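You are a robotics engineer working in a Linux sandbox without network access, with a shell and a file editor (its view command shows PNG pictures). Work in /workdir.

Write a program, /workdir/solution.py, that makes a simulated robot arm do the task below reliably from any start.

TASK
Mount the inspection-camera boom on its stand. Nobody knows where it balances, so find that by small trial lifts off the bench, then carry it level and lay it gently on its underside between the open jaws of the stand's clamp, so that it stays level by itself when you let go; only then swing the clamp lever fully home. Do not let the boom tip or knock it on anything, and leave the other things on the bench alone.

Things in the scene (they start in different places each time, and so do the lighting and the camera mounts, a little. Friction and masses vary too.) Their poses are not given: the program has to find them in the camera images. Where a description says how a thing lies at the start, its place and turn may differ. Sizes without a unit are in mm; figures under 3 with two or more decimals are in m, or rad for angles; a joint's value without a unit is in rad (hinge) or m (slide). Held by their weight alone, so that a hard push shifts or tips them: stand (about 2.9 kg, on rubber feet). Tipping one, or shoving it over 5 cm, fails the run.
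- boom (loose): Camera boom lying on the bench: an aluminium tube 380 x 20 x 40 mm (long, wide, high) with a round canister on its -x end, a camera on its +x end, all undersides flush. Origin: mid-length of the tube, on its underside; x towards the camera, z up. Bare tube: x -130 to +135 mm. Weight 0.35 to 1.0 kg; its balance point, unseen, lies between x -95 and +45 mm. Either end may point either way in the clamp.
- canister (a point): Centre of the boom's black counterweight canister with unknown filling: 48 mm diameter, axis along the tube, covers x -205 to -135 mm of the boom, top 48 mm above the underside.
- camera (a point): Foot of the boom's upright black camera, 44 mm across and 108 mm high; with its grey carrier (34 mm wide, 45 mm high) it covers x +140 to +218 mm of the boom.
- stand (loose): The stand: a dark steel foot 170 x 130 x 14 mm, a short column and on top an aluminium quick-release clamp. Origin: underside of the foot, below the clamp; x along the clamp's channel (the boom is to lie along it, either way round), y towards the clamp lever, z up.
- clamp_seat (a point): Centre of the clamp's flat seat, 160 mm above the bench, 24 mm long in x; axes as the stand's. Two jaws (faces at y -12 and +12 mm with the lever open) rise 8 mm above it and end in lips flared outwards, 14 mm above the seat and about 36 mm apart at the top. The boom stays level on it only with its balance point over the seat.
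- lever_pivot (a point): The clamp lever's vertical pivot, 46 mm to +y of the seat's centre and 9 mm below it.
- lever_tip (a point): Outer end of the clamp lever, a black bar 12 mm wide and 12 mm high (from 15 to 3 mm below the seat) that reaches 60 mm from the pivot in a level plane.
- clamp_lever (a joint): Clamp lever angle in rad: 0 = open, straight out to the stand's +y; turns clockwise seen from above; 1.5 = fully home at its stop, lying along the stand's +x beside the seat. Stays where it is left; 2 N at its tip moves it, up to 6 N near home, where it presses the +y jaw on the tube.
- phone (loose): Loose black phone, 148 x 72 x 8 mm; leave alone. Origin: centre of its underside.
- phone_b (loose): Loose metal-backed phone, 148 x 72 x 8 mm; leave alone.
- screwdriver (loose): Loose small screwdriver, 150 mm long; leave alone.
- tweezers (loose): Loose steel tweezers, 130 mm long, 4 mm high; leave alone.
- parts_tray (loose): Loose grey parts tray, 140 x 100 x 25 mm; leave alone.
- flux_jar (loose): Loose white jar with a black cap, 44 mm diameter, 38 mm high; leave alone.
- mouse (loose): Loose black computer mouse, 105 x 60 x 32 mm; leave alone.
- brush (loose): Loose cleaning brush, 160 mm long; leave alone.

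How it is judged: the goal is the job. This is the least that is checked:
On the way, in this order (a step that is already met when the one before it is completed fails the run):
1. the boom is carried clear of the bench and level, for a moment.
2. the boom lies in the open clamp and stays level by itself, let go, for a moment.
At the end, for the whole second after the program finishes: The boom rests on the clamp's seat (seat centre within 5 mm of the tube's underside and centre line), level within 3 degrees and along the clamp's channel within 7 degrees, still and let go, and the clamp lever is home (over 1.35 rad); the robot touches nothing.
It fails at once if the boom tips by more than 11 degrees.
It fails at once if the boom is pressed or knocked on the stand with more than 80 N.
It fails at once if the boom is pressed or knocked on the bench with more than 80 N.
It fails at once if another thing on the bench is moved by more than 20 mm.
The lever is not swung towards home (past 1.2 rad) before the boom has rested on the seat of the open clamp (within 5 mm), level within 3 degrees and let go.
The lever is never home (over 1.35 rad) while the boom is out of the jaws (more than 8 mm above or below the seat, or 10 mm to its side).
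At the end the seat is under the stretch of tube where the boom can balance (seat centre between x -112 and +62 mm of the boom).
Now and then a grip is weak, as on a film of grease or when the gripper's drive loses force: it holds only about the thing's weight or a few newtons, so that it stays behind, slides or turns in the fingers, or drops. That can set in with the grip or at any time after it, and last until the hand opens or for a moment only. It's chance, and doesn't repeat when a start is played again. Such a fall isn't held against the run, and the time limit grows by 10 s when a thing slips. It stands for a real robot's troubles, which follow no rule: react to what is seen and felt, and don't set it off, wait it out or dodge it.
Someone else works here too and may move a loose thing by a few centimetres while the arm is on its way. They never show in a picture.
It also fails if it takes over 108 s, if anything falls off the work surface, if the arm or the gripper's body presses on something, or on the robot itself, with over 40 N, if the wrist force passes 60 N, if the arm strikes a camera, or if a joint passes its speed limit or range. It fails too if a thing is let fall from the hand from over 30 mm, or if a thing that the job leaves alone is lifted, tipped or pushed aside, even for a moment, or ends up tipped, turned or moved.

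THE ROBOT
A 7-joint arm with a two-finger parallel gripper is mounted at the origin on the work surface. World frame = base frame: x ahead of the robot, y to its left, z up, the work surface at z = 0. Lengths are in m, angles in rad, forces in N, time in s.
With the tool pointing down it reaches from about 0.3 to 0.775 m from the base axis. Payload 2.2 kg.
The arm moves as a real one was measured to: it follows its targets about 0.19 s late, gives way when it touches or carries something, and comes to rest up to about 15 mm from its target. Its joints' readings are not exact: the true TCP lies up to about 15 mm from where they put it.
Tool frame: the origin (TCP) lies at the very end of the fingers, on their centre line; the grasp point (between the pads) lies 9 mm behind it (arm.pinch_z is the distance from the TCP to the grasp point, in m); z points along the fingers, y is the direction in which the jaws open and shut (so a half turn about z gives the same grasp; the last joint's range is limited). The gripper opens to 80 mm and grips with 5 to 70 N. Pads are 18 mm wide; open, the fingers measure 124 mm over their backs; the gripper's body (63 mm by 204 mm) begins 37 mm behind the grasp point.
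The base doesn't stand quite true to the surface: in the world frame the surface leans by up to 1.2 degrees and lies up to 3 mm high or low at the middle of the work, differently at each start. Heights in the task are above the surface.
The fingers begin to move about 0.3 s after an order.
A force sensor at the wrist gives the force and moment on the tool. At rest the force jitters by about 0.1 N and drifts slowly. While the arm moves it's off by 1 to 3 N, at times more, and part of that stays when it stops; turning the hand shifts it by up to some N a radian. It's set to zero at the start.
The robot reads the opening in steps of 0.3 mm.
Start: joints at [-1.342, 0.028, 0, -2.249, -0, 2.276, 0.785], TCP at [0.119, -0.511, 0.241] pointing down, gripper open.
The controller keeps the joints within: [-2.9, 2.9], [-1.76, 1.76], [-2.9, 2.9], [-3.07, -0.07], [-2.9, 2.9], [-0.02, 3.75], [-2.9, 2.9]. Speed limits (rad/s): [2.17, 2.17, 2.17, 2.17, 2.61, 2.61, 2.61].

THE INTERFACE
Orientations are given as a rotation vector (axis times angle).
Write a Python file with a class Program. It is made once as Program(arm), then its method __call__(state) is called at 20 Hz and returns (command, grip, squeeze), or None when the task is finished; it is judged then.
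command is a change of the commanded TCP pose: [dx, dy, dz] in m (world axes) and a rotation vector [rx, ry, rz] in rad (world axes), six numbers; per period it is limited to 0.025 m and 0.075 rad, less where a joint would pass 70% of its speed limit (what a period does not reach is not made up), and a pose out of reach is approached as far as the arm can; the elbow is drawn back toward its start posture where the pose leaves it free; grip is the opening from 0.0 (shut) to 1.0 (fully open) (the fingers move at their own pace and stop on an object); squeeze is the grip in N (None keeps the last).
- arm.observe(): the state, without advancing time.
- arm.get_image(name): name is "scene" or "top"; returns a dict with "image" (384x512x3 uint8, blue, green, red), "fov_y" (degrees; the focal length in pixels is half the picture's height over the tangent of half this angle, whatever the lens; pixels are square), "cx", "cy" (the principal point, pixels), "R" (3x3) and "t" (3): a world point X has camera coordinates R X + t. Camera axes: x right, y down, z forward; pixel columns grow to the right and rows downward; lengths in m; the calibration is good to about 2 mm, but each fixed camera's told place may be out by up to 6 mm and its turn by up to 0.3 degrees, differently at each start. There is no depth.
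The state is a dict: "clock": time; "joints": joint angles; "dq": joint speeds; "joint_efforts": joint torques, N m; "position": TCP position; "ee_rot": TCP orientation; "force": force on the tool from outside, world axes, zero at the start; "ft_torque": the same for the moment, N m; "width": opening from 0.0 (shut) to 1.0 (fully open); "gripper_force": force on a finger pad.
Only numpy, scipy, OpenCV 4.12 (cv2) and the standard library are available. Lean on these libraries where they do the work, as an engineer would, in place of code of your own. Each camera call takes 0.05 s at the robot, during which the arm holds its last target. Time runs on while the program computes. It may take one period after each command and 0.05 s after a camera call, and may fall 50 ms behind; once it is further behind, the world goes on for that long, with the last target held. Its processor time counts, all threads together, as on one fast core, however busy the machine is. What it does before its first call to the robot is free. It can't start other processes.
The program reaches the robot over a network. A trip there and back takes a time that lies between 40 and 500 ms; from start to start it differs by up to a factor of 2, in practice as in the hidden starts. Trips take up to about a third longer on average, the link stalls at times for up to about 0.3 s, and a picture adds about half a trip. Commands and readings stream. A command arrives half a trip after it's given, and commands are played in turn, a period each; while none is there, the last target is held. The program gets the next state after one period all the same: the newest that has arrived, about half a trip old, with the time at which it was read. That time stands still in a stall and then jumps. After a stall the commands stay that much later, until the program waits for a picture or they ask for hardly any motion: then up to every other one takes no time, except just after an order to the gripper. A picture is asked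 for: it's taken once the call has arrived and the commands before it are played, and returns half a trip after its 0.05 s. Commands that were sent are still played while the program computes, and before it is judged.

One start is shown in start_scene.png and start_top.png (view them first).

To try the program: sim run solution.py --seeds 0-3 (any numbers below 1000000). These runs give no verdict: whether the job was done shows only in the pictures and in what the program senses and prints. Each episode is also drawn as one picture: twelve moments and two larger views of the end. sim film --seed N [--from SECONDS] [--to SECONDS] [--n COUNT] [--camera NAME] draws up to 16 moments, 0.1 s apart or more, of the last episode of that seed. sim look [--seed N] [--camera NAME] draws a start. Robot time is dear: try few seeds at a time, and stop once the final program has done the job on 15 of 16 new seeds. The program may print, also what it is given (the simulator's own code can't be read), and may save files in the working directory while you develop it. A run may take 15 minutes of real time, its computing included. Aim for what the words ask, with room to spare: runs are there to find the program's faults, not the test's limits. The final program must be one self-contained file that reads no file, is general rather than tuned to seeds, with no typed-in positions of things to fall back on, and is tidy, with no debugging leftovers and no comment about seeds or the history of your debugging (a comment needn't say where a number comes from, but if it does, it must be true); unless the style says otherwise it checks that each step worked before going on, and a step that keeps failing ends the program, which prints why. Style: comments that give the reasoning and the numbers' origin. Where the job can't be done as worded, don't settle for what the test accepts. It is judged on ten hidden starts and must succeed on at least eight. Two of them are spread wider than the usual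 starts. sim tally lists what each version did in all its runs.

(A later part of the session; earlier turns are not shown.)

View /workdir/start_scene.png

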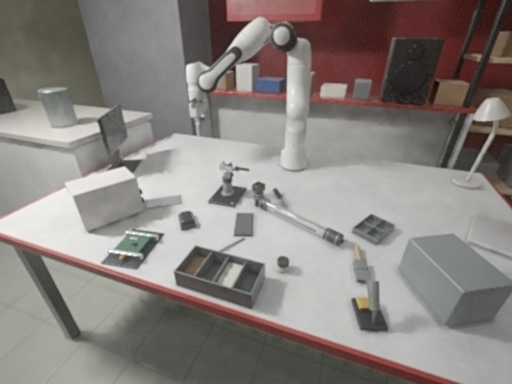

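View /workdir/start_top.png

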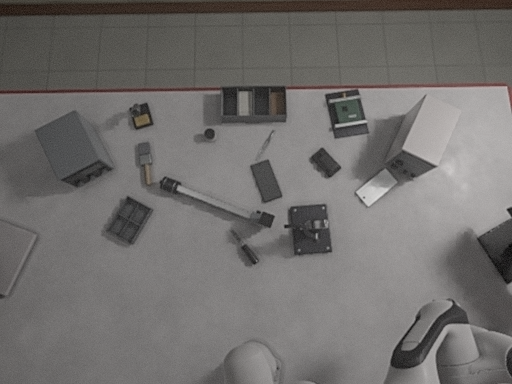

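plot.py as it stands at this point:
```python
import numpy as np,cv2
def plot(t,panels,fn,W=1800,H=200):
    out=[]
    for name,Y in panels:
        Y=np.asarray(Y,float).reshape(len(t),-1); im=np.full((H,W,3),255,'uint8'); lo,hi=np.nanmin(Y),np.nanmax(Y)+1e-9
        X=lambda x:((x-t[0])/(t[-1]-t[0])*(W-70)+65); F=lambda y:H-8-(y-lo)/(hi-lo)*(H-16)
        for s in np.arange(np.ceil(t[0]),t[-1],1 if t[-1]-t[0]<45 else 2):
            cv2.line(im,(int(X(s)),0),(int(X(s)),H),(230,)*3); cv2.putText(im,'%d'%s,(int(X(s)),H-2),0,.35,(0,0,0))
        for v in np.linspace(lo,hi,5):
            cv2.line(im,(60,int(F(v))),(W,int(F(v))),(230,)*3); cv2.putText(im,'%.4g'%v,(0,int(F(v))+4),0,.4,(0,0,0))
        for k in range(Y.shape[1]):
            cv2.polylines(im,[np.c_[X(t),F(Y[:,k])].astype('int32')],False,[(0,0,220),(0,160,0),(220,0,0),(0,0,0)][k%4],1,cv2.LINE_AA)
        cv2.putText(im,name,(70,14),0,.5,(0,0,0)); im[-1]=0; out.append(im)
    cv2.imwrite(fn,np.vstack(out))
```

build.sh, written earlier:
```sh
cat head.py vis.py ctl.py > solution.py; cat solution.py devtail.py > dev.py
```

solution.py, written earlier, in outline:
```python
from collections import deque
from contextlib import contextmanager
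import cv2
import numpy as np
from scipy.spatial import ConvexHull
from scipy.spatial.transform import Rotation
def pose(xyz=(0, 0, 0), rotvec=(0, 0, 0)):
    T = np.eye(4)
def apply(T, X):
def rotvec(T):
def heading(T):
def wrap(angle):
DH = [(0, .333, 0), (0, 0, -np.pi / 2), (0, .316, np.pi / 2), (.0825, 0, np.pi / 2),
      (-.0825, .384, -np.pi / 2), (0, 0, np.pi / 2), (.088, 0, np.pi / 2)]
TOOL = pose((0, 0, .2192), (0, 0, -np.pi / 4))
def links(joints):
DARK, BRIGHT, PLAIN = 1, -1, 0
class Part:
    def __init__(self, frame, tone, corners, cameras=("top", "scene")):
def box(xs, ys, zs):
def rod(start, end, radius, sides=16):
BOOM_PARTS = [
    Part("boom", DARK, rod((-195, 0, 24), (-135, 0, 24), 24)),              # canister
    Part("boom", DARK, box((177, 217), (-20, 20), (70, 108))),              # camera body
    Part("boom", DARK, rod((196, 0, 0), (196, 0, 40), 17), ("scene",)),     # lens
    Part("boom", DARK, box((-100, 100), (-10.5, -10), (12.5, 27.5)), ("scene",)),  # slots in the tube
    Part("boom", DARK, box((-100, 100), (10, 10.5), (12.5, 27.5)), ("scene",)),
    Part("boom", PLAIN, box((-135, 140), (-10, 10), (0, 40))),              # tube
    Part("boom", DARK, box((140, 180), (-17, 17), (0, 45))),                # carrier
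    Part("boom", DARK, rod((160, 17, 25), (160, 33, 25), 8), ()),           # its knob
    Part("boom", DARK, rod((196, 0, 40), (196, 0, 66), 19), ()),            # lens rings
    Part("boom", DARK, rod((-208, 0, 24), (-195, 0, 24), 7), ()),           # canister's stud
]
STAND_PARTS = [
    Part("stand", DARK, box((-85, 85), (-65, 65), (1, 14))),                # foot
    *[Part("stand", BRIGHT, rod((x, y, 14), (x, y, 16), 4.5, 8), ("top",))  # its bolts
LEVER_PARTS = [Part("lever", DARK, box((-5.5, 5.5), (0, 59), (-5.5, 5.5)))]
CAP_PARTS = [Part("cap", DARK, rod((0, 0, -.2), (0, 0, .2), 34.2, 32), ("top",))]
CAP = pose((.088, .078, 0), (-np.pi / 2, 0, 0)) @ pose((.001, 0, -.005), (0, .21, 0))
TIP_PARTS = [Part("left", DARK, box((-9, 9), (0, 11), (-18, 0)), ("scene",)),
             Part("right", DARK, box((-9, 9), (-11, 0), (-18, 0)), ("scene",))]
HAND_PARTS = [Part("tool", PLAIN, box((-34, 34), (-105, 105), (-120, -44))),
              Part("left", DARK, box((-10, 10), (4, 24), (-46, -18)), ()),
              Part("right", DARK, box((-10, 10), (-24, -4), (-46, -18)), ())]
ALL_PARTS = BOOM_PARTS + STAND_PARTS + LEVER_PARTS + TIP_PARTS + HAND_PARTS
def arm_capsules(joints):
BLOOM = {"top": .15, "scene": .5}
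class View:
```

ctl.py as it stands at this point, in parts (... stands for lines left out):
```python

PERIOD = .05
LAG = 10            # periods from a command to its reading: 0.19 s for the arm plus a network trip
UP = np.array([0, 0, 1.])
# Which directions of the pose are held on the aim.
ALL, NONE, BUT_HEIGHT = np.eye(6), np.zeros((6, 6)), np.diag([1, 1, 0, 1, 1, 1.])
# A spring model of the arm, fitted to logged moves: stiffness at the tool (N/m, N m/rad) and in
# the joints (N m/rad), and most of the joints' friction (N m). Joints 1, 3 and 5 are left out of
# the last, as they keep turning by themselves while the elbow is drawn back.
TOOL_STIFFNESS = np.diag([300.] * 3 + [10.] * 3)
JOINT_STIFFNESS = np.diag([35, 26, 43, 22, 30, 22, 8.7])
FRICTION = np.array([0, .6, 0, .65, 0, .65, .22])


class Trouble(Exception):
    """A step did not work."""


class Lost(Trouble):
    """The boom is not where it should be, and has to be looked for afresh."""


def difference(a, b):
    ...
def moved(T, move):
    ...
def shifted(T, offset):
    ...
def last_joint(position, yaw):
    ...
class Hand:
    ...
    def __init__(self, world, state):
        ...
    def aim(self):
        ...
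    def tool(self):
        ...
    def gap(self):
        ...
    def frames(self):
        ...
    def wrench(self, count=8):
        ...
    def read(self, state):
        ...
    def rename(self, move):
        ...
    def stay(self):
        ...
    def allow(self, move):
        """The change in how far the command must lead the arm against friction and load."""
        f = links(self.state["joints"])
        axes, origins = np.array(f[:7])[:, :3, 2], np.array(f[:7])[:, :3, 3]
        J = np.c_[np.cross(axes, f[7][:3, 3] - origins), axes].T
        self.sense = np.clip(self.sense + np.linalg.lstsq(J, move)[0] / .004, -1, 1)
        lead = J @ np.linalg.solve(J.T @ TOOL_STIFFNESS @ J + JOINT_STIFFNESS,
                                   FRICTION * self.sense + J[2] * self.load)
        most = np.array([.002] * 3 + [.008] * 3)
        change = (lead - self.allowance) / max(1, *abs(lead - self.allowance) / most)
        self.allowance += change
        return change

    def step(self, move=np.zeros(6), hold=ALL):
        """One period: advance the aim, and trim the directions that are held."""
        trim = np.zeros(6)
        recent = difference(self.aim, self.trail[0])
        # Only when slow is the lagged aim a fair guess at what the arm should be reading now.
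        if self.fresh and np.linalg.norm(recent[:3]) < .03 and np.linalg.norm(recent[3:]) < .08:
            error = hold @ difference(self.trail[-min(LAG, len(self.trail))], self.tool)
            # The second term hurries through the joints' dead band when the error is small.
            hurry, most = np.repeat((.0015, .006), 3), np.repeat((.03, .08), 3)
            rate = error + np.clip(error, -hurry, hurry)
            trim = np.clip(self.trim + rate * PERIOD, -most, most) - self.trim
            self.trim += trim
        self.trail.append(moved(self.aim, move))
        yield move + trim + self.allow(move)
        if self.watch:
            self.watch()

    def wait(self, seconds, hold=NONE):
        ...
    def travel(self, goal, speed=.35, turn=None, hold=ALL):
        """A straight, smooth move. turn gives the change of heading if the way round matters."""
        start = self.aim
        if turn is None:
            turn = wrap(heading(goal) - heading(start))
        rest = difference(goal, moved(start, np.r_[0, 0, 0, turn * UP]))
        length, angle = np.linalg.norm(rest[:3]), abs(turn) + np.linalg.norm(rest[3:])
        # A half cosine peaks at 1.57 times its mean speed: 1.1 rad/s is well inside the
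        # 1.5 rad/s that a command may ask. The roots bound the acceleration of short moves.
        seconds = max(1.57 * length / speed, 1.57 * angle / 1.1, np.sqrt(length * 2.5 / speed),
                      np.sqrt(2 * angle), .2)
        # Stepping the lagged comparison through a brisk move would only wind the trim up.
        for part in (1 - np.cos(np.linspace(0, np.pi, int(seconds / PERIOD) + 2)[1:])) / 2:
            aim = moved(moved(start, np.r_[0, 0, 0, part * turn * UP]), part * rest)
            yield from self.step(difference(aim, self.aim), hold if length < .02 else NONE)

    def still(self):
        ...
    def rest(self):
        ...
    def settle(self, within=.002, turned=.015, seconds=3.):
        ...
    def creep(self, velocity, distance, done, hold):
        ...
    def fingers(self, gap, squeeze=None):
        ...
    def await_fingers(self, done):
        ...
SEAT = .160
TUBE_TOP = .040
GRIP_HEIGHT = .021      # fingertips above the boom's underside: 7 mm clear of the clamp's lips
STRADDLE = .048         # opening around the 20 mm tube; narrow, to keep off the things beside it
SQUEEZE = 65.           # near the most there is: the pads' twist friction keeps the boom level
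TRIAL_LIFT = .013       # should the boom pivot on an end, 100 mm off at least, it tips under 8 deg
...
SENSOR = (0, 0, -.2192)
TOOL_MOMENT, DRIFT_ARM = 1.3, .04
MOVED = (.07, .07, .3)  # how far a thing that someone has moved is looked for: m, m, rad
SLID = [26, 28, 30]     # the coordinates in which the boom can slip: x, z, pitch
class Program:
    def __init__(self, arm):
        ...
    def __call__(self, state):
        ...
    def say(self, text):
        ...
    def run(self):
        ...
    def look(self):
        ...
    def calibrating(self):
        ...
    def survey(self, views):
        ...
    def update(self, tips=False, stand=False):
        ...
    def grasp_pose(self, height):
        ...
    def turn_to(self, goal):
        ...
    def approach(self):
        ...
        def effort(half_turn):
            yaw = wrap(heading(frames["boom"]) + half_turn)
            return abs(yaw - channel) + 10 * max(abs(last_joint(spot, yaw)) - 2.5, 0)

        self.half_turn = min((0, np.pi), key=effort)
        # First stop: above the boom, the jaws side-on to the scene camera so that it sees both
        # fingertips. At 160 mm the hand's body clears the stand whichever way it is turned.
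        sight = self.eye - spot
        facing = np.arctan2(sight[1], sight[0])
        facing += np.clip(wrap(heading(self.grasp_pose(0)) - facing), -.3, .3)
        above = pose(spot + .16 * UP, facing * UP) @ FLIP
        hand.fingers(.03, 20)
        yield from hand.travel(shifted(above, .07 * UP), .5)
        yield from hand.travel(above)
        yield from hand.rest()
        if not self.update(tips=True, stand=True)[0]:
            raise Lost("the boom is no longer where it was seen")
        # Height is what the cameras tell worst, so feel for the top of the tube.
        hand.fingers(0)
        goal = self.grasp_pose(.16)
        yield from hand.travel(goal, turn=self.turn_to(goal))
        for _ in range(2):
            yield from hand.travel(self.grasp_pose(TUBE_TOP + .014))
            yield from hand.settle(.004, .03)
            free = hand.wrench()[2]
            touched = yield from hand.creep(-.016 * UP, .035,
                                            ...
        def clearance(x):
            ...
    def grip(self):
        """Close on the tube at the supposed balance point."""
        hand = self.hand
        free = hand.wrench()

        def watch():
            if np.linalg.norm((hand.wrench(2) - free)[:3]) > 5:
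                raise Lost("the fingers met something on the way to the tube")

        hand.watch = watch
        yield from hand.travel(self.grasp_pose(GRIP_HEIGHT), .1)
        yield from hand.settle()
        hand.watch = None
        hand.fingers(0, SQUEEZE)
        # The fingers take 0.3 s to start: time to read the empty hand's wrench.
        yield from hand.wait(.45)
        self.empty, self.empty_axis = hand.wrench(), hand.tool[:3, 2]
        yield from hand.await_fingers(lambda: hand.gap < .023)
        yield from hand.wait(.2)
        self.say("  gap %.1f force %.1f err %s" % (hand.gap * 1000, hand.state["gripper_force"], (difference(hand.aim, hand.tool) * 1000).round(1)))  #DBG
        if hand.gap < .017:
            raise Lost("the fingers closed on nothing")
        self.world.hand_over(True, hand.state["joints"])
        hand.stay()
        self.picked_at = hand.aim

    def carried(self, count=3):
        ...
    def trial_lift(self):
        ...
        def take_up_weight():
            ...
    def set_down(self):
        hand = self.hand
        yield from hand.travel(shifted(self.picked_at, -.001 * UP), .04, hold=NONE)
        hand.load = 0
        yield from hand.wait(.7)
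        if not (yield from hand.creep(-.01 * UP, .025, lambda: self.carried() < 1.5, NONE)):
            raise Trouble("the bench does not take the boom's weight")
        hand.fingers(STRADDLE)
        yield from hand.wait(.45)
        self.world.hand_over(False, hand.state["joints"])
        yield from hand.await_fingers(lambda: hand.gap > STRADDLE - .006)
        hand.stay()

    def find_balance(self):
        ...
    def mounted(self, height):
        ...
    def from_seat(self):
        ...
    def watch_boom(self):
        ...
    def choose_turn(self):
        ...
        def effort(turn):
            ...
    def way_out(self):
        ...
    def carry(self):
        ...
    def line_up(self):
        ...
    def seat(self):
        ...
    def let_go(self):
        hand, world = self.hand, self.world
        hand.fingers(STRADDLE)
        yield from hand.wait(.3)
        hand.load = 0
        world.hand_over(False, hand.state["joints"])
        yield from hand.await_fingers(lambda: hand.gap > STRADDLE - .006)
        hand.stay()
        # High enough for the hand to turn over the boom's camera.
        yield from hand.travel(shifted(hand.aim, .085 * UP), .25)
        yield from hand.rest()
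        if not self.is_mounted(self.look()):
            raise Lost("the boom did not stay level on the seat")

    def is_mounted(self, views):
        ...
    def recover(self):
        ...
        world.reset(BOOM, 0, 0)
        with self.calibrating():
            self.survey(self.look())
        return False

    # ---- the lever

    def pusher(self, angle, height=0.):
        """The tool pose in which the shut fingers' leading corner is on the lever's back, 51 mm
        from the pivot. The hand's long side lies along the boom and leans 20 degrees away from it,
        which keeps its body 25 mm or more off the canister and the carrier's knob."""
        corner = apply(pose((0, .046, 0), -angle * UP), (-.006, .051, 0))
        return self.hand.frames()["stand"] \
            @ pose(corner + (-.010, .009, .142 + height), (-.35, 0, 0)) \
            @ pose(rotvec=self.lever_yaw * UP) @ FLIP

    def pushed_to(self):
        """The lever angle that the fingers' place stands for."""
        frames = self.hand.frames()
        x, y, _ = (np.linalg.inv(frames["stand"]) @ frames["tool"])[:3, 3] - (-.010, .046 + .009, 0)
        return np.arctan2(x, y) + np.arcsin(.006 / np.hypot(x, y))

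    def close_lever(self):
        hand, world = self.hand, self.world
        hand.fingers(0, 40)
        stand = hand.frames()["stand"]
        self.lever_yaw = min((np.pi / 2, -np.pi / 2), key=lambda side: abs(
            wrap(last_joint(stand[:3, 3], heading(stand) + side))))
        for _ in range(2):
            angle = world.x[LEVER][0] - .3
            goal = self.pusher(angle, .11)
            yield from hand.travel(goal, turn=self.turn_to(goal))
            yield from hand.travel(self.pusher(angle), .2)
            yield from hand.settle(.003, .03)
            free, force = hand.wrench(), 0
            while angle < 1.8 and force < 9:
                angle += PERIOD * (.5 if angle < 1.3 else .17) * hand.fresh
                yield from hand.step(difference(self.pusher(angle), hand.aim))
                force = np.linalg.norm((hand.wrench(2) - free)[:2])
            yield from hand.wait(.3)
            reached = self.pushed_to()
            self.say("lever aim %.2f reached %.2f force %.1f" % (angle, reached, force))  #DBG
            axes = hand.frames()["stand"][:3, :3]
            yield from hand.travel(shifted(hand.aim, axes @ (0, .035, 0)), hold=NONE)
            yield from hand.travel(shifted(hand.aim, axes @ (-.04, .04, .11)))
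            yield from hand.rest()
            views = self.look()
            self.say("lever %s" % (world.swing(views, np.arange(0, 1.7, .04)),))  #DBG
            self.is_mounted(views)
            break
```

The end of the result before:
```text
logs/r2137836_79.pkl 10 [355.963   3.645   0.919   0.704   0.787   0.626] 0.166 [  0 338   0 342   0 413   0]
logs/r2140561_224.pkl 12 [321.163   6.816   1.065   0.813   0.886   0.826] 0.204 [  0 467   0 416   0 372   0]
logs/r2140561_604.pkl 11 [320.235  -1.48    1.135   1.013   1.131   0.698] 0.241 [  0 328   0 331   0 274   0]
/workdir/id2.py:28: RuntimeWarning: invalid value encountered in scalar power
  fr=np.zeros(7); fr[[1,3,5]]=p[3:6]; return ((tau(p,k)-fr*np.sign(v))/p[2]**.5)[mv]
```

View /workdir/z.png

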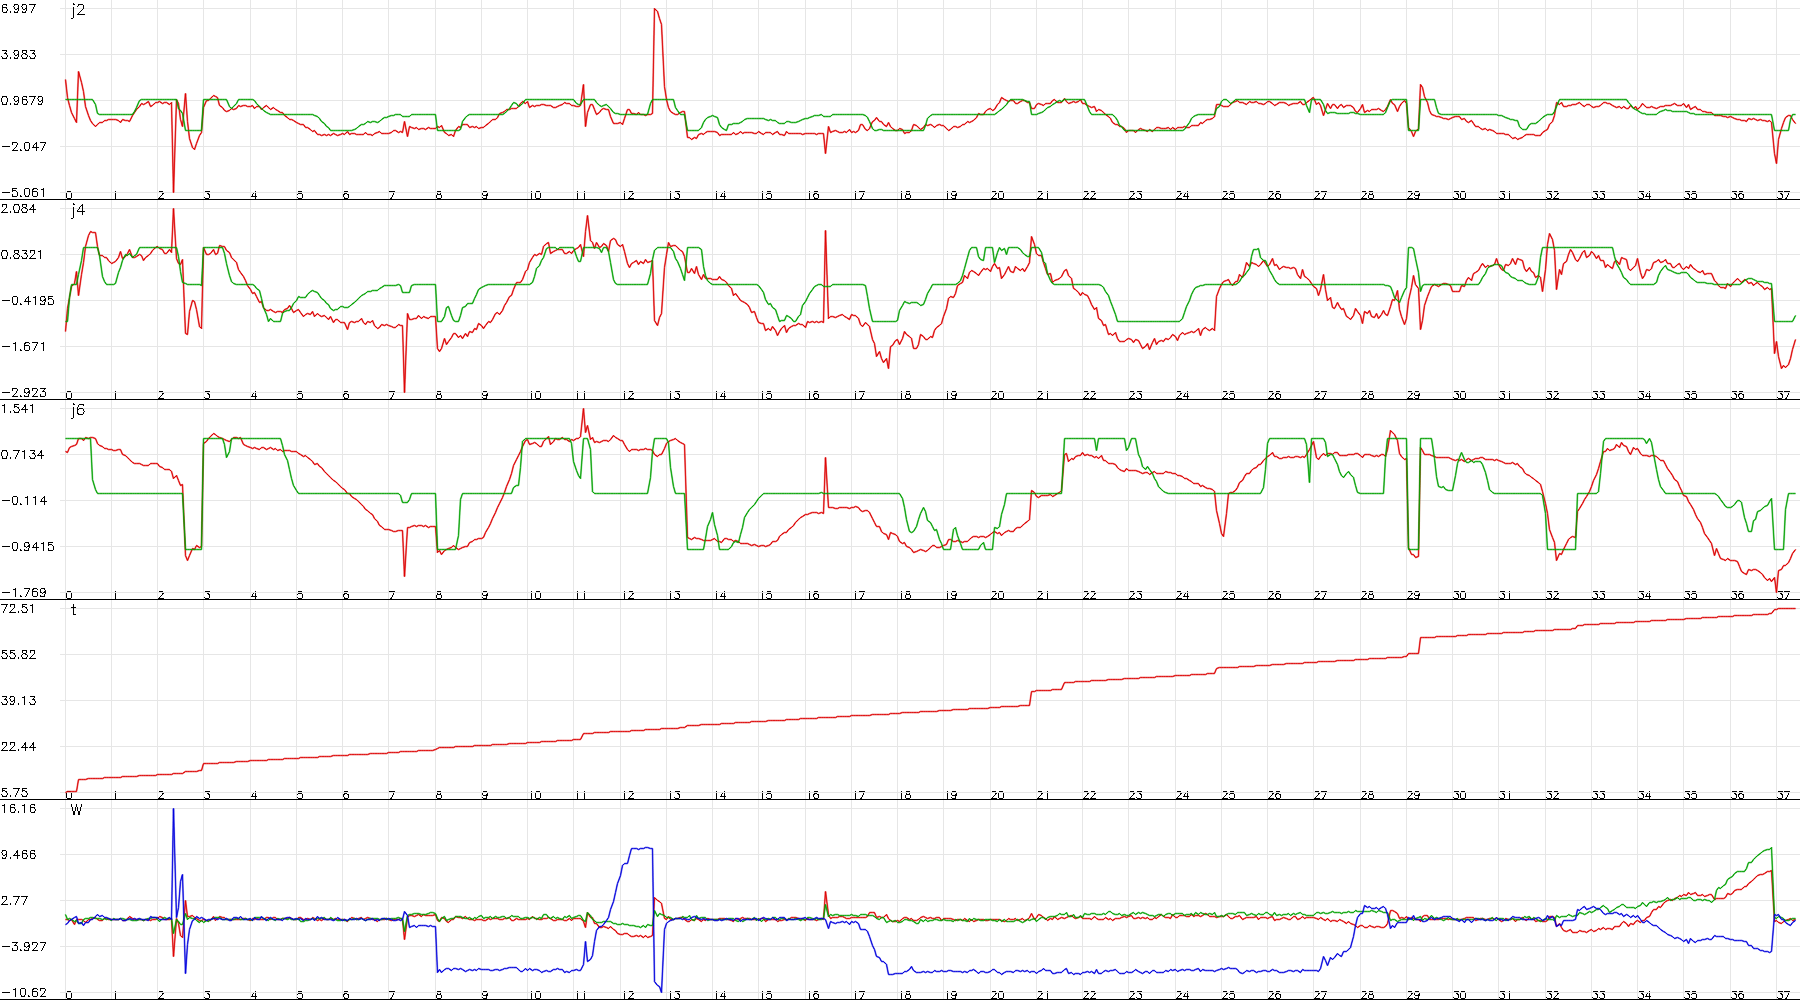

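```bash
cd /workdir; python3 - <<'E'
s=open('ctl.py').read()
s=s.replace('''            # The second term hurries through the joints' dead band when the error is small.
            hurry, most = np.repeat((.0015, .006), 3), np.repeat((.03, .08), 3)
            rate = error + np.clip(error, -hurry, hurry)
            trim = np.clip(self.trim + rate * PERIOD, -most, most) - self.trim
''','''            most = np.repeat((.03, .08), 3)
            trim = np.clip(self.trim + GAIN * error * PERIOD, -most, most) - self.trim
''').replace("yield move + trim + self.allow(move)","yield move + trim + self.allow(move + trim)").replace("[0] / .004, -1, 1)","[0] / REVERSAL, -1, 1)")
s=s.replace('''

class Trouble''','''GAIN = 1.
REVERSAL = .002


class Trouble''',1)
s=s.replace("np.diag([300.] * 3 + [10.] * 3)","np.diag([340.] * 3 + [6.] * 3)").replace("[35, 26, 43, 22, 30, 22, 8.7]","[40, 30, 50, 25, 35, 25, 10.]")
open('ctl.py','w').write(s)
E
sh build.sh; cat > osim.py <<'E'
import solution as S
from solution import *
from plot import plot
import itertools,sys
from multiprocessing import Pool
np.set_printoptions(precision=2,suppress=True,linewidth=200)
def jac(q):
    f=links(q);p=f[7][:3,3];a=np.array(f[:7]); return np.c_[np.cross(a[:,:3,2],p-a[:,:3,3]),a[:,:3,2]].T,f[7]
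def episode(fs,ks,delay,az,show=False):
    q0=np.array([-1.342,.028,0,-2.249,0,2.276,.785]); q=q0.copy(); qc=q0.copy(); C=links(q)[7]
    fr=np.array([.9,.85,.8,.9,.7,.72,.29])*fs; st=lambda t:dict(clock=t,joints=q.copy(),force=np.zeros(3),ft_torque=np.zeros(3),width=1)
    h=Hand(World(),st(0)); env=dict(W=0); res=[]; log=[]
    P=lambda r,a,z,y:pose((r*np.cos(a),r*np.sin(a),z),y*UP)@FLIP
    def timed(g):
        t0=len(log); yield from g; res.append((len(log)-t0)*.05)
    def job():
        yield from h.travel(P(.5,az,.16,0),.5); yield from h.rest()
        yield from h.travel(P(.5,az,.16,1.2)); yield from h.travel(P(.5,az,.054,1.2)); yield from timed(h.settle(.004,.03))
        yield from h.travel(P(.5,az,.021,1.2),.1); yield from timed(h.settle())
        h.stay(); a=h.aim; env['W']=h.load=7; h.allowance=h.allowance; yield from h.wait(.6)
        yield from h.travel(shifted(a,.013*UP),.05,hold=NONE); yield from timed(h.settle(.003,.01))
        yield from h.travel(a,.04); yield from h.wait(.5)
        yield from h.travel(a@pose((.05,0,0)),.1); yield from timed(h.settle())
        yield from h.travel(shifted(h.aim,.2*UP),.25); yield from h.travel(P(.55,-az,.23,0),.3); yield from h.rest()
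        yield from h.travel(P(.555,-az,.207,0),.1); yield from timed(h.settle()); yield from h.wait(0)
        yield from h.creep(-.013*UP,.026,lambda:False,BUT_HEIGHT); res.append(np.linalg.norm(difference(h.aim,h.tool)[:2])*1e3)
        yield from h.wait(.5,ALL); t0=len(log); yield from h.wait(3,ALL); res.append(abs(np.array(log)[t0+20:,:3]).max())
    g=job(); queue=[np.zeros(6)]*delay; t=0
    while 1:
        t+=.05; h.read(st(t))
        try: queue.append(next(g))
        except StopIteration: break
        C=moved(C,queue.pop(0)); J,T=jac(qc); Ji=np.linalg.pinv(J); qc=qc+Ji@difference(C,T)+(np.eye(7)-Ji@J)@(np.array([0,0,-qc[2],0,0,0,0]))*.04
        J,T=jac(q); K=(J.T@np.diag([340]*3+[6]*3)@J+np.diag([40,30,50,25,35,25,10.]))*ks; tau=K@(qc-q)-J[2]*env['W']; D=K*.19/.05+K*.5; d=np.zeros(7)
        for _ in range(25):
            for j in range(7):
                r=tau[j]-D[j]@d+D[j,j]*d[j]; d[j]=np.sign(r)*max(abs(r)-fr[j],0)/D[j,j]
        q=q+d; log.append(difference(h.tool,h.trail[-min(len(h.trail),delay+5)])*1e3)
    if show: L=np.array(log); plot(np.arange(len(L))*.05,[('p',np.clip(L[:,:3],-12,12)),('r',np.clip(L[:,3:],-40,40))],'z.png',H=350)
    return res
def ev(a):
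    S.GAIN,S.REVERSAL,k,o=a; S.FRICTION=np.array([.9*o,.85,.8*o,.9,.7*o,.72,.29])*k
    R=np.array([episode(*c) for c in((.85,1.1,4,.4),(1,1,6,-.3),(1.2,.95,8,.3),(.9,1,8,-.5))]); return a,R.mean(0),R.max(0)
if __name__=='__main__':
    for a,m,x in Pool(4).map(ev,list(itertools.product((.8,1.3),(.001,.003),(0,.6,.85),(0,.6)))): print(a,m,m[:5].sum().round(1),x)
E
time python3 osim.py
```

```text
(0.8, 0.001, 0, 0) [1.19 0.94 2.   2.05 1.59 2.61 1.2 ] 7.8 [1.85 1.05 2.45 2.25 2.35 4.27 2.59]
(0.8, 0.001, 0, 0.6) [1.19 0.94 2.   2.05 1.59 2.61 1.2 ] 7.8 [1.85 1.05 2.45 2.25 2.35 4.27 2.59]
(0.8, 0.001, 0.6, 0) [1.11 0.8  1.09 1.11 1.33 1.18 0.56] 5.4 [1.75 0.95 1.7  1.65 1.9  2.79 1.18]
(0.8, 0.001, 0.6, 0.6) [1.11 0.8  1.1  1.16 1.3  1.23 0.68] 5.5 [1.75 0.95 1.6  1.7  1.95 2.94 1.25]
(0.8, 0.001, 0.85, 0) [1.1  0.79 0.98 0.88 1.38 0.56 0.77] 5.1 [1.7  0.95 1.25 1.35 1.85 1.73 1.44]
(0.8, 0.001, 0.85, 0.6) [1.11 0.76 0.83 0.9  1.21 0.6  0.65] 4.8 [1.75 0.95 1.25 1.4  1.75 1.88 1.37]
(0.8, 0.003, 0, 0) [1.19 0.94 2.   2.05 1.59 2.61 1.2 ] 7.8 [1.85 1.05 2.45 2.25 2.35 4.27 2.59]
(0.8, 0.003, 0, 0.6) [1.19 0.94 2.   2.05 1.59 2.61 1.2 ] 7.8 [1.85 1.05 2.45 2.25 2.35 4.27 2.59]
(0.8, 0.003, 0.6, 0) [1.19 0.81 1.07 1.12 1.34 1.17 0.6 ] 5.5 [1.9  0.95 1.7  1.7  1.9  3.09 1.19]
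(0.8, 0.003, 0.6, 0.6) [1.15 0.8  1.11 1.2  1.3  1.22 0.63] 5.6 [1.9  0.95 1.65 1.75 1.9  3.05 1.28]
(0.8, 0.003, 0.85, 0) [1.16 0.79 1.15 0.88 1.26 0.59 0.63] 5.2 [1.95 0.95 1.45 1.35 1.85 1.74 1.51]
(0.8, 0.003, 0.85, 0.6) [1.03 0.78 0.81 0.95 1.23 0.72 0.64] 4.8 [1.4  0.95 1.35 1.4  1.8  1.84 1.49]
(1.3, 0.001, 0, 0) [1.19 0.94 1.86 2.21 2.78 1.89 1.35] 9.0 [2.05 1.1  2.25 3.5  3.5  2.47 2.14]
(1.3, 0.001, 0, 0.6) [1.19 0.94 1.86 2.21 2.78 1.89 1.35] 9.0 [2.05 1.1  2.25 3.5  3.5  2.47 2.14]
(1.3, 0.001, 0.6, 0) [1.14 1.47 1.07 1.07 1.83 0.78 1.16] 6.6 [1.85 3.5  1.35 1.55 3.5  2.38 1.77]
(1.3, 0.001, 0.6, 0.6) [1.14 1.47 1.1  1.04 1.3  0.45 0.93] 6.0 [1.85 3.5  1.45 1.55 1.8  0.64 1.57]
(1.3, 0.001, 0.85, 0) [1.14 1.5  0.7  0.88 1.63 0.65 0.91] 5.8 [1.85 2.9  0.9  1.35 2.55 2.   1.4 ]
(1.3, 0.001, 0.85, 0.6) [0.96 1.11 0.81 0.91 1.81 0.92 0.89] 5.6 [1.15 1.8  1.35 1.5  2.5  2.06 1.26]
(1.3, 0.003, 0, 0) [1.19 0.94 1.86 2.21 2.78 1.89 1.35] 9.0 [2.05 1.1  2.25 3.5  3.5  2.47 2.14]
(1.3, 0.003, 0, 0.6) [1.19 0.94 1.86 2.21 2.78 1.89 1.35] 9.0 [2.05 1.1  2.25 3.5  3.5  2.47 2.14]
(1.3, 0.003, 0.6, 0) [1.15 1.46 1.06 1.05 1.49 0.93 0.71] 6.2 [1.9  3.45 1.35 1.55 2.35 2.88 1.27]
(1.3, 0.003, 0.6, 0.6) [1.16 1.47 1.08 1.1  1.73 0.49 0.89] 6.5 [1.95 3.5  1.4  1.6  2.95 0.81 1.66]
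(1.3, 0.003, 0.85, 0) [1.15 1.49 0.73 0.86 1.51 0.49 0.78] 5.7 [1.9  2.75 1.   1.3  2.3  1.39 1.34]
(1.3, 0.003, 0.85, 0.6) [0.99 1.48 0.72 0.94 1.61 0.48 0.8 ] 5.7 [1.25 2.7  0.95 1.55 2.5  0.84 1.36]

real	0m13.878s
user	0m52.788s
sys	0m0.083s
```

```bash
cd /workdir; cat > lev.py <<'E'
import pickle,glob,sys
from solution import *
np.set_printoptions(precision=2,suppress=True,linewidth=200)
for f in sys.argv[1:]:
    D=pickle.load(open(f,'rb'));L=D['log']; i1=[i for i,t in D['said'] if 'lever aim' in str(t)][0]; w=World(); print(f)
    z=np.mean([l['force'] for l in L[i1-150:i1-130]],0)
    for l in L[i1-110:i1+16:4]:
        w.x=l['x']; fr=w.frames(l['joints']); x,y,h=(np.linalg.inv(fr['stand'])@fr['tool'])[:3,3]-(-.01,.055,0); r=np.hypot(x,y)
        print('%.2f a %.3f r %.1f z %.1f'%(l['clock'],np.arctan2(x,y)+np.arcsin(.006/r),r*1e3,h*1e3),(l['force']-z)@fr['stand'][:3,:3])
E
python3 lev.py logs/r2140561_*
```

```text
logs/r2140561_224.pkl
64.64 a -0.061 r 51.0 z 149.6 [-0.93  0.12 -0.62]
64.83 a -0.042 r 50.9 z 149.8 [-2.02  0.48 -0.06]
65.07 a 0.053 r 50.5 z 149.8 [-2.21  0.19  0.2 ]
65.25 a 0.150 r 50.2 z 149.7 [-2.3   0.47  1.04]
65.46 a 0.281 r 50.0 z 149.5 [-2.23  0.18  1.83]
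65.63 a 0.395 r 50.1 z 148.7 [-2.2   0.18  1.89]
65.86 a 0.526 r 51.1 z 146.7 [-2.76  0.28  1.79]
66.08 a 0.643 r 52.3 z 144.6 [-2.36  0.37  1.81]
66.27 a 0.742 r 53.4 z 143.0 [-2.12  0.77  1.35]
66.46 a 0.836 r 54.2 z 141.8 [-2.1   0.91  1.59]
66.67 a 0.939 r 54.6 z 141.0 [-1.76  1.21  1.66]
66.86 a 1.020 r 54.8 z 140.3 [-1.81  1.43  0.97]
67.07 a 1.112 r 55.5 z 139.1 [-1.53  1.6   1.03]
67.24 a 1.185 r 56.3 z 138.2 [-1.01  1.52  0.77]
67.44 a 1.272 r 56.8 z 137.9 [-0.75  1.51  0.39]
67.63 a 1.335 r 56.8 z 138.1 [-0.58  2.04 -0.28]
67.85 a 1.369 r 56.8 z 138.3 [ 0.99  2.51 -0.7 ]
68.08 a 1.401 r 56.7 z 138.5 [ 1.82  2.78 -1.57]
68.28 a 1.431 r 56.7 z 138.6 [ 2.21  2.89 -2.3 ]
68.44 a 1.455 r 56.8 z 138.7 [ 2.85  3.09 -2.74]
68.66 a 1.484 r 56.8 z 138.8 [ 3.12  3.23 -2.6 ]
68.87 a 1.518 r 56.6 z 139.0 [ 3.    2.95 -2.84]
69.05 a 1.552 r 56.3 z 139.1 [ 3.1   2.81 -2.7 ]
69.27 a 1.577 r 56.2 z 139.2 [ 2.48  4.61 -2.33]
69.47 a 1.581 r 56.1 z 139.2 [ 3.08  5.83 -2.58]
69.67 a 1.585 r 56.0 z 139.3 [ 3.72  7.07 -2.87]
69.78 a 1.587 r 55.9 z 139.3 [ 4.14  7.55 -3.02]
70.08 a 1.594 r 55.8 z 139.4 [ 5.28  9.24 -4.05]
70.24 a 1.597 r 55.7 z 139.5 [ 5.84 10.21 -4.47]
70.45 a 1.599 r 55.7 z 139.5 [ 6.27 10.67 -4.37]
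70.67 a 1.599 r 55.6 z 139.5 [ 6.23 10.71 -4.54]
70.87 a 1.616 r 53.8 z 140.2 [ 7.24  6.76 -6.08]
logs/r2140561_604.pkl
53.22 a -0.105 r 51.4 z 146.0 [-0.2   0.02  0.4 ]
53.38 a -0.015 r 52.3 z 146.1 [-0.13 -0.13  0.07]
53.55 a 0.076 r 53.0 z 144.9 [-0.02 -0.29 -0.52]
53.83 a 0.179 r 53.2 z 144.4 [-2.23 -0.39  0.94]
54.01 a 0.263 r 53.0 z 144.4 [-1.81 -0.18  1.16]
54.21 a 0.366 r 52.9 z 144.4 [-2.13  0.29  1.1 ]
54.42 a 0.480 r 52.7 z 144.4 [-1.5   1.32  1.21]
54.62 a 0.592 r 52.6 z 144.4 [-1.3   1.72  1.37]
54.83 a 0.718 r 52.7 z 144.3 [-1.6   1.66  1.73]
54.99 a 0.822 r 52.9 z 144.2 [-1.96  1.    1.81]
55.23 a 0.971 r 54.7 z 142.7 [-2.27  0.42  1.2 ]
55.38 a 1.041 r 57.2 z 140.7 [-1.09  0.84  0.51]
55.63 a 1.160 r 61.0 z 135.2 [-0.69  1.46  0.43]
55.82 a 1.234 r 61.6 z 134.0 [0.01 2.01 1.02]
56.01 a 1.304 r 61.7 z 134.3 [ 1.01  2.45 -0.25]
56.23 a 1.353 r 61.6 z 134.6 [ 2.79  3.64 -1.39]
56.43 a 1.381 r 61.5 z 134.9 [ 3.93  3.85 -2.5 ]
56.58 a 1.406 r 61.4 z 135.0 [ 3.71  3.32 -2.16]
56.81 a 1.440 r 60.3 z 135.5 [ 3.66  3.18 -2.4 ]
57.02 a 1.468 r 58.3 z 136.5 [ 3.21  2.67 -2.44]
57.23 a 1.506 r 55.6 z 137.7 [ 2.18  2.46 -2.34]
57.38 a 1.535 r 53.8 z 138.7 [ 2.86  2.63 -2.47]
57.62 a 1.574 r 51.6 z 140.1 [ 2.34  4.02 -2.58]
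57.78 a 1.577 r 51.2 z 140.7 [ 3.35  5.21 -3.45]
58.02 a 1.580 r 51.0 z 140.8 [ 3.9   6.02 -4.19]
58.23 a 1.583 r 50.9 z 140.9 [ 4.67  6.69 -4.42]
58.42 a 1.586 r 50.7 z 141.1 [ 5.5   8.   -4.83]
58.61 a 1.589 r 50.6 z 141.1 [ 5.95  9.06 -5.15]
58.83 a 1.601 r 50.5 z 141.4 [ 6.51 10.34 -5.38]
59.03 a 1.622 r 50.4 z 142.3 [ 6.75  9.91 -5.23]
59.23 a 1.627 r 50.1 z 142.6 [ 7.24  9.38 -5.78]
59.41 a 1.571 r 46.8 z 144.4 [ 0.83  0.71 -1.14]
```

```bash
cd /workdir; python3 - <<'E'
s=open('ctl.py').read()
def rep(a,b,n=1):
    global s
    assert a in s,a
    s=s.replace(a,b)
rep('''# the joints (N m/rad), and most of the joints' friction (N m). Joints 1, 3 and 5 are left out of
# the last, as they keep turning by themselves while the elbow is drawn back.''','''# the joints (N m/rad), and about 80% of the joints' friction (N m); less for joints 1, 3 and 5,
# which keep turning by themselves while the elbow is drawn back.''')
rep("[0, .6, 0, .65, 0, .65, .22]","[.35, .68, .3, .72, .3, .58, .23]")
rep("GAIN = 1.\nREVERSAL = .002","REVERSAL = .002     # rad that a joint's target must go for its friction to count as reversed\nGAIN = .9           # of the integrator, 1/s; much more would swing with a lag of half a second")
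rep("LAG = 10 ","LAG = 11 ")
rep('''        if self.fresh and np.linalg.norm(recent[:3]) < .03 and np.linalg.norm(recent[3:]) < .08:
            error = hold @ difference(self.trail[-min(LAG, len(self.trail))], self.tool)
''','''        way = np.linalg.norm(recent[:3])
        if self.fresh and way < .05 and np.linalg.norm(recent[3:]) < .08:
            error = difference(self.trail[-min(LAG, len(self.trail))], self.tool)
            if way > .004:
                # Along the path an error is mostly the lag's, which is not known that well.
                error[:3] -= recent[:3] * (error[:3] @ recent[:3]) / way ** 2
            error = hold @ error
''')
rep("        # Stepping the lagged comparison through a brisk move would only wind the trim up.\n","")
rep("hold if length < .02 else NONE)","hold)")
rep("-.016 * UP, .035","-.013 * UP, .035")
rep("yield from hand.travel(shifted(self.picked_at, -.001 * UP), .04, hold=NONE)","yield from hand.travel(self.picked_at, .03, hold=BUT_HEIGHT)")
rep('''        yield from hand.await_fingers(lambda: hand.gap > STRADDLE - .006)
        hand.stay()

    def find_b''','''        yield from hand.await_fingers(lambda: hand.gap > STRADDLE - .006)

    def find_b''')
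rep('''        hand.stay()
        # High enough''','''        # High enough''')
a=s.index("    def pusher(")
s=s[:a]+'''    def pusher(self, angle, height=0.):
        """The tool pose in which the shut fingers' leading corner is on the lever's back, 50 mm
        from the pivot. The hand's long side lies along the boom and leans 20 degrees away from it,
        which keeps its body off the canister and the carrier's knob. Beyond home the path goes
        straight on, as the soft arm lags behind it."""
        corner = apply(pose((0, .046, 0), -min(angle, HOME) * UP),
                       (.05 * max(angle - HOME, 0) - .006, .05, 0))
        return self.hand.frames()["stand"] \\
            @ pose(corner + FINGER + (.143 + height) * UP, (-.35, 0, 0)) \\
            @ pose(rotvec=self.lever_yaw * UP) @ FLIP

    def pushed_to(self):
        """The lever angle that the fingers' place stands for."""
        frames = self.hand.frames()
        x, y, _ = (np.linalg.inv(frames["stand"]) @ frames["tool"])[:3, 3] - FINGER - (0, .046, 0)
        return np.arctan2(x, y) + np.arcsin(.006 / np.hypot(x, y))

    def push_lever(self):
        """One stroke. Returns the angle at which the lever stopped the fingers, or None."""
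        hand = self.hand
        angle = self.world.x[LEVER][0] - .3
        goal = self.pusher(angle, .11)
        yield from hand.travel(goal, turn=self.turn_to(goal))
        yield from hand.travel(self.pusher(angle), .2)
        yield from hand.settle(.003, .03)
        free, axes = hand.wrench(), hand.frames()["stand"][:3, :3]
        felt, stopped = deque(maxlen=7), None
        while angle < 2.1 and stopped is None:
            angle += PERIOD * (.5 if angle < 1.4 else .13) * hand.fresh
            yield from hand.step(difference(self.pusher(angle), hand.aim))
            at = self.pushed_to()
            force = (hand.wrench(2) - free)[:3] @ axes @ (-np.cos(at), np.sin(at), 0)
            if hand.fresh:
                felt.append((at, force))
            advance, rise = np.subtract(felt[-1], felt[0]) if felt else (0, 0)
            # The stop shows as a rising force without advance. The lever needs 7.2 N at most
            # here, and from about 10 N the stand begins to lean.
            if force > 8.5 or at > HOME - .07 and advance < .012 and rise > .7 and force > 3:
                stopped = at
        self.say("lever aim %.2f reached %.2f force %.1f" % (angle, at, force))  #DBG
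        back = axes @ (-np.cos(min(at, HOME)), np.sin(min(at, HOME)), 0)
        yield from hand.travel(shifted(hand.aim, .04 * back), hold=NONE)
        yield from hand.travel(shifted(hand.aim, axes @ (-.04, .04, .11)))
        yield from hand.rest()
        return stopped

    def close_lever(self):
        hand, world = self.hand, self.world
        hand.fingers(0, 40)
        stand = hand.frames()["stand"]
        self.lever_yaw = min((np.pi / 2, -np.pi / 2), key=lambda side: abs(
            wrap(last_joint(stand[:3, 3], heading(stand) + side))))
        for _ in range(3):
            stopped = yield from self.push_lever()
            views = self.look()
            self.say("lever %s" % (world.swing(views, np.arange(0, 1.7, .04)),))  #DBG
            if not self.is_mounted(views):
                raise Trouble("the boom no longer lies level in the clamp")
            if stopped is not None and abs(stopped - HOME) < .13:
                return
            self.say("the lever did not go home")
            with self.calibrating():
                world.track(views, SLOTS["stand"], MOVED, STAND_PARTS)
            # Starting too early only costs time, so allow for a poor sighting.
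            world.x[LEVER] = max(world.swing(views, np.arange(0, 1.5, .05))[1] - .3, 0)
        raise Trouble("the lever does not go home")
'''
rep("MOVED = (","HOME = 1.5\nFINGER = np.array([-.010, .0055, 0])    # from the pushing corner to the TCP, in stand axes\nMOVED = (")
open('ctl.py','w').write(s)
E
sh build.sh; time sim run dev.py --seeds 3-6
```

```text
seed 3: ran (54.38 s, 2.18 s of it while the program computed)
  peaks (forces smoothed over 0.04 s; joint_speed as a share of its limit): {'wrist_N': 8.32, 'joint_speed': 0.38}; upsets: ['boom was moved 25 mm at 4.4 s']
  printed:
    logs/r2142483_480.pkl
      0.9 s  stand at [ 0.496 -0.251 -0.2  ], match 0.95
      0.9 s  boom at [0.483 0.112 1.143], match 0.73
      7.3 s    cap 1.00 tips 0.90693265 boom 0.75 True stand (0.95, False)  B [ 472.7  132.1    0.     0.     0.  1143. ]
     14.7 s    cap 0.99 tips None boom 0.75 False stand None  B [ 472.8  132.7    0.     0.     0.  1143.4]
     14.7 s    touch off by 1.3
     17.9 s    gap 19.6 force 65.0 err [-0.2  0.  -0.3  2.6 -2.  -5.4]
     21.4 s    cap 0.99 tips None boom 0.74 False stand (0.95, False)  B [ 26.4   0.1 -21.    0.3  -5.5  -0.4]
     21.4 s  weight 6.17 load [ 3.410e-01  2.250e-01 -6.167e+00 -1.700e-02  2.000e-03  2.000e-03] com [-25.1   2.1  20.5] tilt [0.21 0.06 0.  ] ends [12.3 13.3]
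     21.4 s  6.2 N, balance at -25 mm, held at -26 mm
     27.1 s    cap 0.96 tips None boom 0.68 False stand (0.95, False)  B [ 26.6   0.1 -21.3  -0.6  -1.3  -0.5]
     27.1 s    from seat [ 1.6  3.  48. ] err [ -2.5  -2.8 -22.1  18.1 -31.8  -5. ]
     30.1 s    cap 0.99 tips None boom 0.66 False stand (0.96, False)  B [ 27.1   0.2 -21.4  -1.   -2.5  -0.4]
     30.1 s    from seat [-0.4  1.1 27. ] err [ 0.2 -1.2 -1.  -0.2 -1.2 -0.6]
     33.9 s    seated at [1.3 0.4 1. ] push [-1.16  0.28  7.88] [ 0.011  0.295 -0.002]
     37.6 s    mounted 0.64 [2.4 0.2 0.8] pitch -0.5
     48.9 s  lever aim 1.68 reached 1.49 force 3.9
     52.7 s  lever (np.float32(1.8478698), np.float64(1.56))
     52.7 s    mounted 0.67 [ 2.  -2.6  1.2] pitch -0.5
     52.7 s  done
seed 4: ran (65.36 s, 1.68 s of it while the program computed)
  peaks (forces smoothed over 0.04 s; joint_speed as a share of its limit): {'wrist_N': 8.56, 'joint_speed': 0.39}
  printed:
    logs/r2142484_688.pkl
      1.0 s  stand at [ 0.529 -0.268  0.248], match 0.94
      1.0 s  boom at [0.539 0.137 4.109], match 0.75
      7.5 s    cap 1.00 tips 0.51838964 boom 0.71 False stand (0.95, False)  B [ 543.1  136.6    0.     0.     0.  4108.5]
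     14.4 s    cap 0.99 tips None boom 0.78 False stand None  B [ 543.3  136.9    0.     0.     0.  4108.3]
     14.4 s    touch off by 2.1
     17.5 s    gap 19.6 force 64.7 err [-0.   0.6 -1.8  0.9 -1.   5.6]
     21.4 s    cap 0.99 tips None boom 0.81 False stand (0.94, False)  B [-2.4000e+01  1.0000e-01 -2.2700e+01 -1.0000e-01 -5.5000e+00  3.1416e+03]
     21.4 s  weight 7.61 load [ 1.010e-01  3.470e-01 -7.611e+00 -2.900e-01  1.790e-01  5.000e-03] com [-70.9   0.8  20.7] tilt [0.03 0.23 0.  ] ends [13.8 15.5]
     21.4 s  7.6 N, balance at -71 mm, held at -24 mm
     27.1 s    gap 19.6 force 64.7 err [-0.3 -0.1  0.8 -2.9  0.5  5.8]
     30.8 s    cap 1.00 tips None boom 0.82 False stand (0.94, False)  B [-7.0800e+01  0.0000e+00 -2.0000e+01 -3.0000e-01 -3.0000e+00  3.1419e+03]
     30.8 s  weight 8.06 load [-1.830e-01 -6.500e-02 -8.063e+00  1.000e-03 -1.300e-02 -2.000e-03] com [-67.8   0.7  20.1] tilt [ 0.24  0.15 -0.  ] ends [16.4 14.6]
     30.8 s  8.1 N, balance at -68 mm, held at -71 mm
     37.1 s    cap 0.98 tips None boom 0.85 False stand (0.94, False)  B [-7.100e+01  1.000e-01 -2.000e+01 -6.000e-01 -4.800e+00  3.143e+03]
     37.1 s    from seat [ 1.8  2.9 50. ] err [ -1.3  -3.4 -24.   10.    3.4 -14.1]
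     41.4 s    cap 0.98 tips None boom 0.89 False stand (0.95, False)  B [-7.080e+01  1.000e-01 -2.000e+01 -7.000e-01 -2.000e+00  3.143e+03]
     41.4 s    from seat [ 0.1  0.2 26.3] err [-0.1 -0.4 -0.3  6.9 -2.6  2.3]
     45.0 s    seated at [ 0.5 -0.3  1.4] push [-0.72  0.84  8.3 ] [0.18  0.252 0.   ]
     48.6 s    mounted 0.78 [ 1.1 -0.4  1.1] pitch 0.3
     59.8 s  lever aim 1.67 reached 1.45 force 3.4
     63.7 s  lever (np.float32(0.8788013), np.float64(1.56))
     63.7 s    mounted 0.79 [ 1.2 -1.7  0.9] pitch 0.4
     63.7 s  done
seed 5: ran (61.85 s, 1.82 s of it while the program computed)
  peaks (forces smoothed over 0.04 s; joint_speed as a share of its limit): {'wrist_N': 7.72, 'joint_speed': 0.43}
  printed:
    logs/r2142483_334.pkl
      0.9 s  stand at [ 0.567 -0.296 -0.279], match 0.91
      0.9 s  boom at [0.538 0.208 4.361], match 0.76
      7.3 s    cap 0.99 tips 0.9635959 boom 0.75 False stand (0.9, False)  B [ 540.1  207.9    0.     0.     0.  4361.3]
     14.1 s    cap 1.00 tips None boom 0.78 False stand None  B [ 540.4  208.     0.     0.     0.  4360.5]
     14.1 s    touch off by 3.7
     16.8 s    gap 19.6 force 64.8 err [ 0.1  0.6 -2.   3.2 -2.1  2.3]
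     20.1 s    cap 1.00 tips None boom 0.83 False stand (0.9, False)  B [-2.3900e+01  0.0000e+00 -2.3000e+01  4.0000e-01 -5.0000e-01  3.1415e+03]
     20.1 s  weight 6.50 load [ 1.330e-01  6.700e-02 -6.503e+00 -2.520e-01  6.400e-02  4.000e-03] com [-60.5   0.5  19.3] tilt [ 0.16  0.09 -0.  ] ends [11.8 13. ]
     20.1 s  6.5 N, balance at -60 mm, held at -24 mm
     25.8 s    gap 19.6 force 64.7 err [-0.7  0.2  0.6 -1.4  0.8  0.6]
     29.0 s    cap 0.99 tips None boom 0.81 False stand (0.9, False)  B [-6.0300e+01  0.0000e+00 -2.0200e+01  7.0000e-01 -1.6000e+00  3.1413e+03]
     29.0 s  weight 6.71 load [ 6.000e-03  2.250e-01 -6.711e+00 -2.100e-02 -1.600e-02 -2.000e-03] com [-57.7  -0.3  18.9] tilt [0.2  0.12 0.  ] ends [13.9 12.3]
     29.0 s  6.7 N, balance at -58 mm, held at -60 mm
     35.3 s    cap 0.99 tips None boom 0.63 False stand (0.83, False)  B [-6.110e+01  1.000e-01 -2.070e+01  1.100e+00 -9.600e+00  3.142e+03]
     35.3 s    from seat [ 2.   3.  47.9] err [ -3.3  -2.1 -21.9   7.9 -13.4   6. ]
     37.9 s    cap 0.98 tips None boom 0.69 False stand (0.83, False)  B [-6.1200e+01  1.0000e-01 -2.0500e+01  1.3000e+00 -1.2700e+01  3.1423e+03]
     37.9 s    from seat [-1.3  1.8 26.5] err [ 0.7 -2.  -0.5 -3.8 -5.1 -3.7]
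     41.5 s    seated at [ 0.7 -0.   1.9] push [-0.74  0.41  8.28] [ 0.141  0.198 -0.003]
     44.8 s    mounted 0.69 [-1.9 -2.3  1. ] pitch 0.1
     56.7 s  lever aim 1.79 reached 1.50 force 3.3
     60.2 s  lever (np.float32(1.9148214), np.float64(1.44))
     60.2 s    mounted 0.87 [ 1.1 -2.5  2.1] pitch 1.2
     60.2 s  done
seed 6: ran (60.53 s, 1.85 s of it while the program computed)
  peaks (forces smoothed over 0.04 s; joint_speed as a share of its limit): {'wrist_N': 6.58, 'joint_speed': 0.39}
  printed:
    logs/r2142481_69.pkl
      0.7 s  stand at [ 0.447 -0.214  0.187], match 0.91
      0.7 s  boom at [0.471 0.086 1.727], match 0.72
      6.9 s    cap 0.98 tips 0.9212596 boom 0.76 False stand (0.92, False)  B [ 473.9   84.4   -0.     0.     0.  1727.7]
     14.0 s    cap 0.98 tips None boom 0.73 False stand None  B [ 474.2   84.5   -0.     0.     0.  1727.5]
     14.0 s    touch off by 4.2
     17.1 s    gap 19.6 force 64.9 err [-0.2  0.5  0.3  0.6 -1.9  4.9]
     20.4 s    cap 0.98 tips None boom 0.76 False stand (0.92, False)  B [ 25.6  -0.  -20.8   0.6   1.    0.2]
     20.4 s  weight 4.61 load [ 6.500e-02 -5.000e-03 -4.612e+00 -8.700e-02  3.000e-03 -2.000e-03] com [-10.7   0.2  20.1] tilt [0.6  0.31 0.  ] ends [12.3 12.7]
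     20.4 s  4.6 N, balance at -11 mm, held at -26 mm
     25.5 s    gap 19.6 force 64.9 err [-0.2 -0.9  0.9  0.2  1.8  2.3]
     28.8 s    cap 0.98 tips None boom 0.75 False stand (0.92, False)  B [ 10.4  -0.  -20.1   0.6   0.3   0.1]
     28.8 s  weight 4.36 load [-2.600e-01  1.660e-01 -4.361e+00 -3.000e-03  1.100e-02  7.000e-03] com [-10.2   0.6  20.1] tilt [0.17 0.06 0.  ] ends [13.2 13.1]
     28.8 s  4.4 N, balance at -10 mm, held at -10 mm
     35.1 s    cap 0.98 tips None boom 0.87 False stand (0.94, False)  B [ 10.4   0.1 -20.4   0.1   5.7   0.5]
     35.1 s    from seat [ 3.9  5.3 48.7] err [ -3.6  -6.  -22.7   8.9 -29.   -7.4]
     37.9 s    cap 0.98 tips None boom 0.87 False stand (0.95, False)  B [ 10.4   0.1 -20.7   0.3   5.2   0.5]
     37.9 s    from seat [-1.1 -0.4 27.2] err [ 0.9  0.4 -1.2  6.9 -5.9 -1.5]
     41.6 s    seated at [ 0.8 -0.6  0.9] push [-0.94  0.56  7.3 ] [ 0.113  0.29  -0.011]
     45.0 s    mounted 0.81 [ 1.1 -0.4  0.7] pitch 0.0
     55.2 s  lever aim 1.57 reached 1.44 force 3.4
     58.9 s  lever (np.float32(1.0382001), np.float64(0.84))
     58.9 s    mounted 0.84 [ 0.8 -1.6  0.6] pitch 0.2
     58.9 s  done
seed 3 drawn, picture: /workdir/pics/film_28_3.png
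seed 4 drawn, picture: /workdir/pics/film_28_4.png
seed 5 drawn, picture: /workdir/pics/film_28_5.png
seed 6 drawn, picture: /workdir/pics/film_28_6.png
4 run

real	0m46.350s
user	0m0.022s
sys	0m0.007s
```

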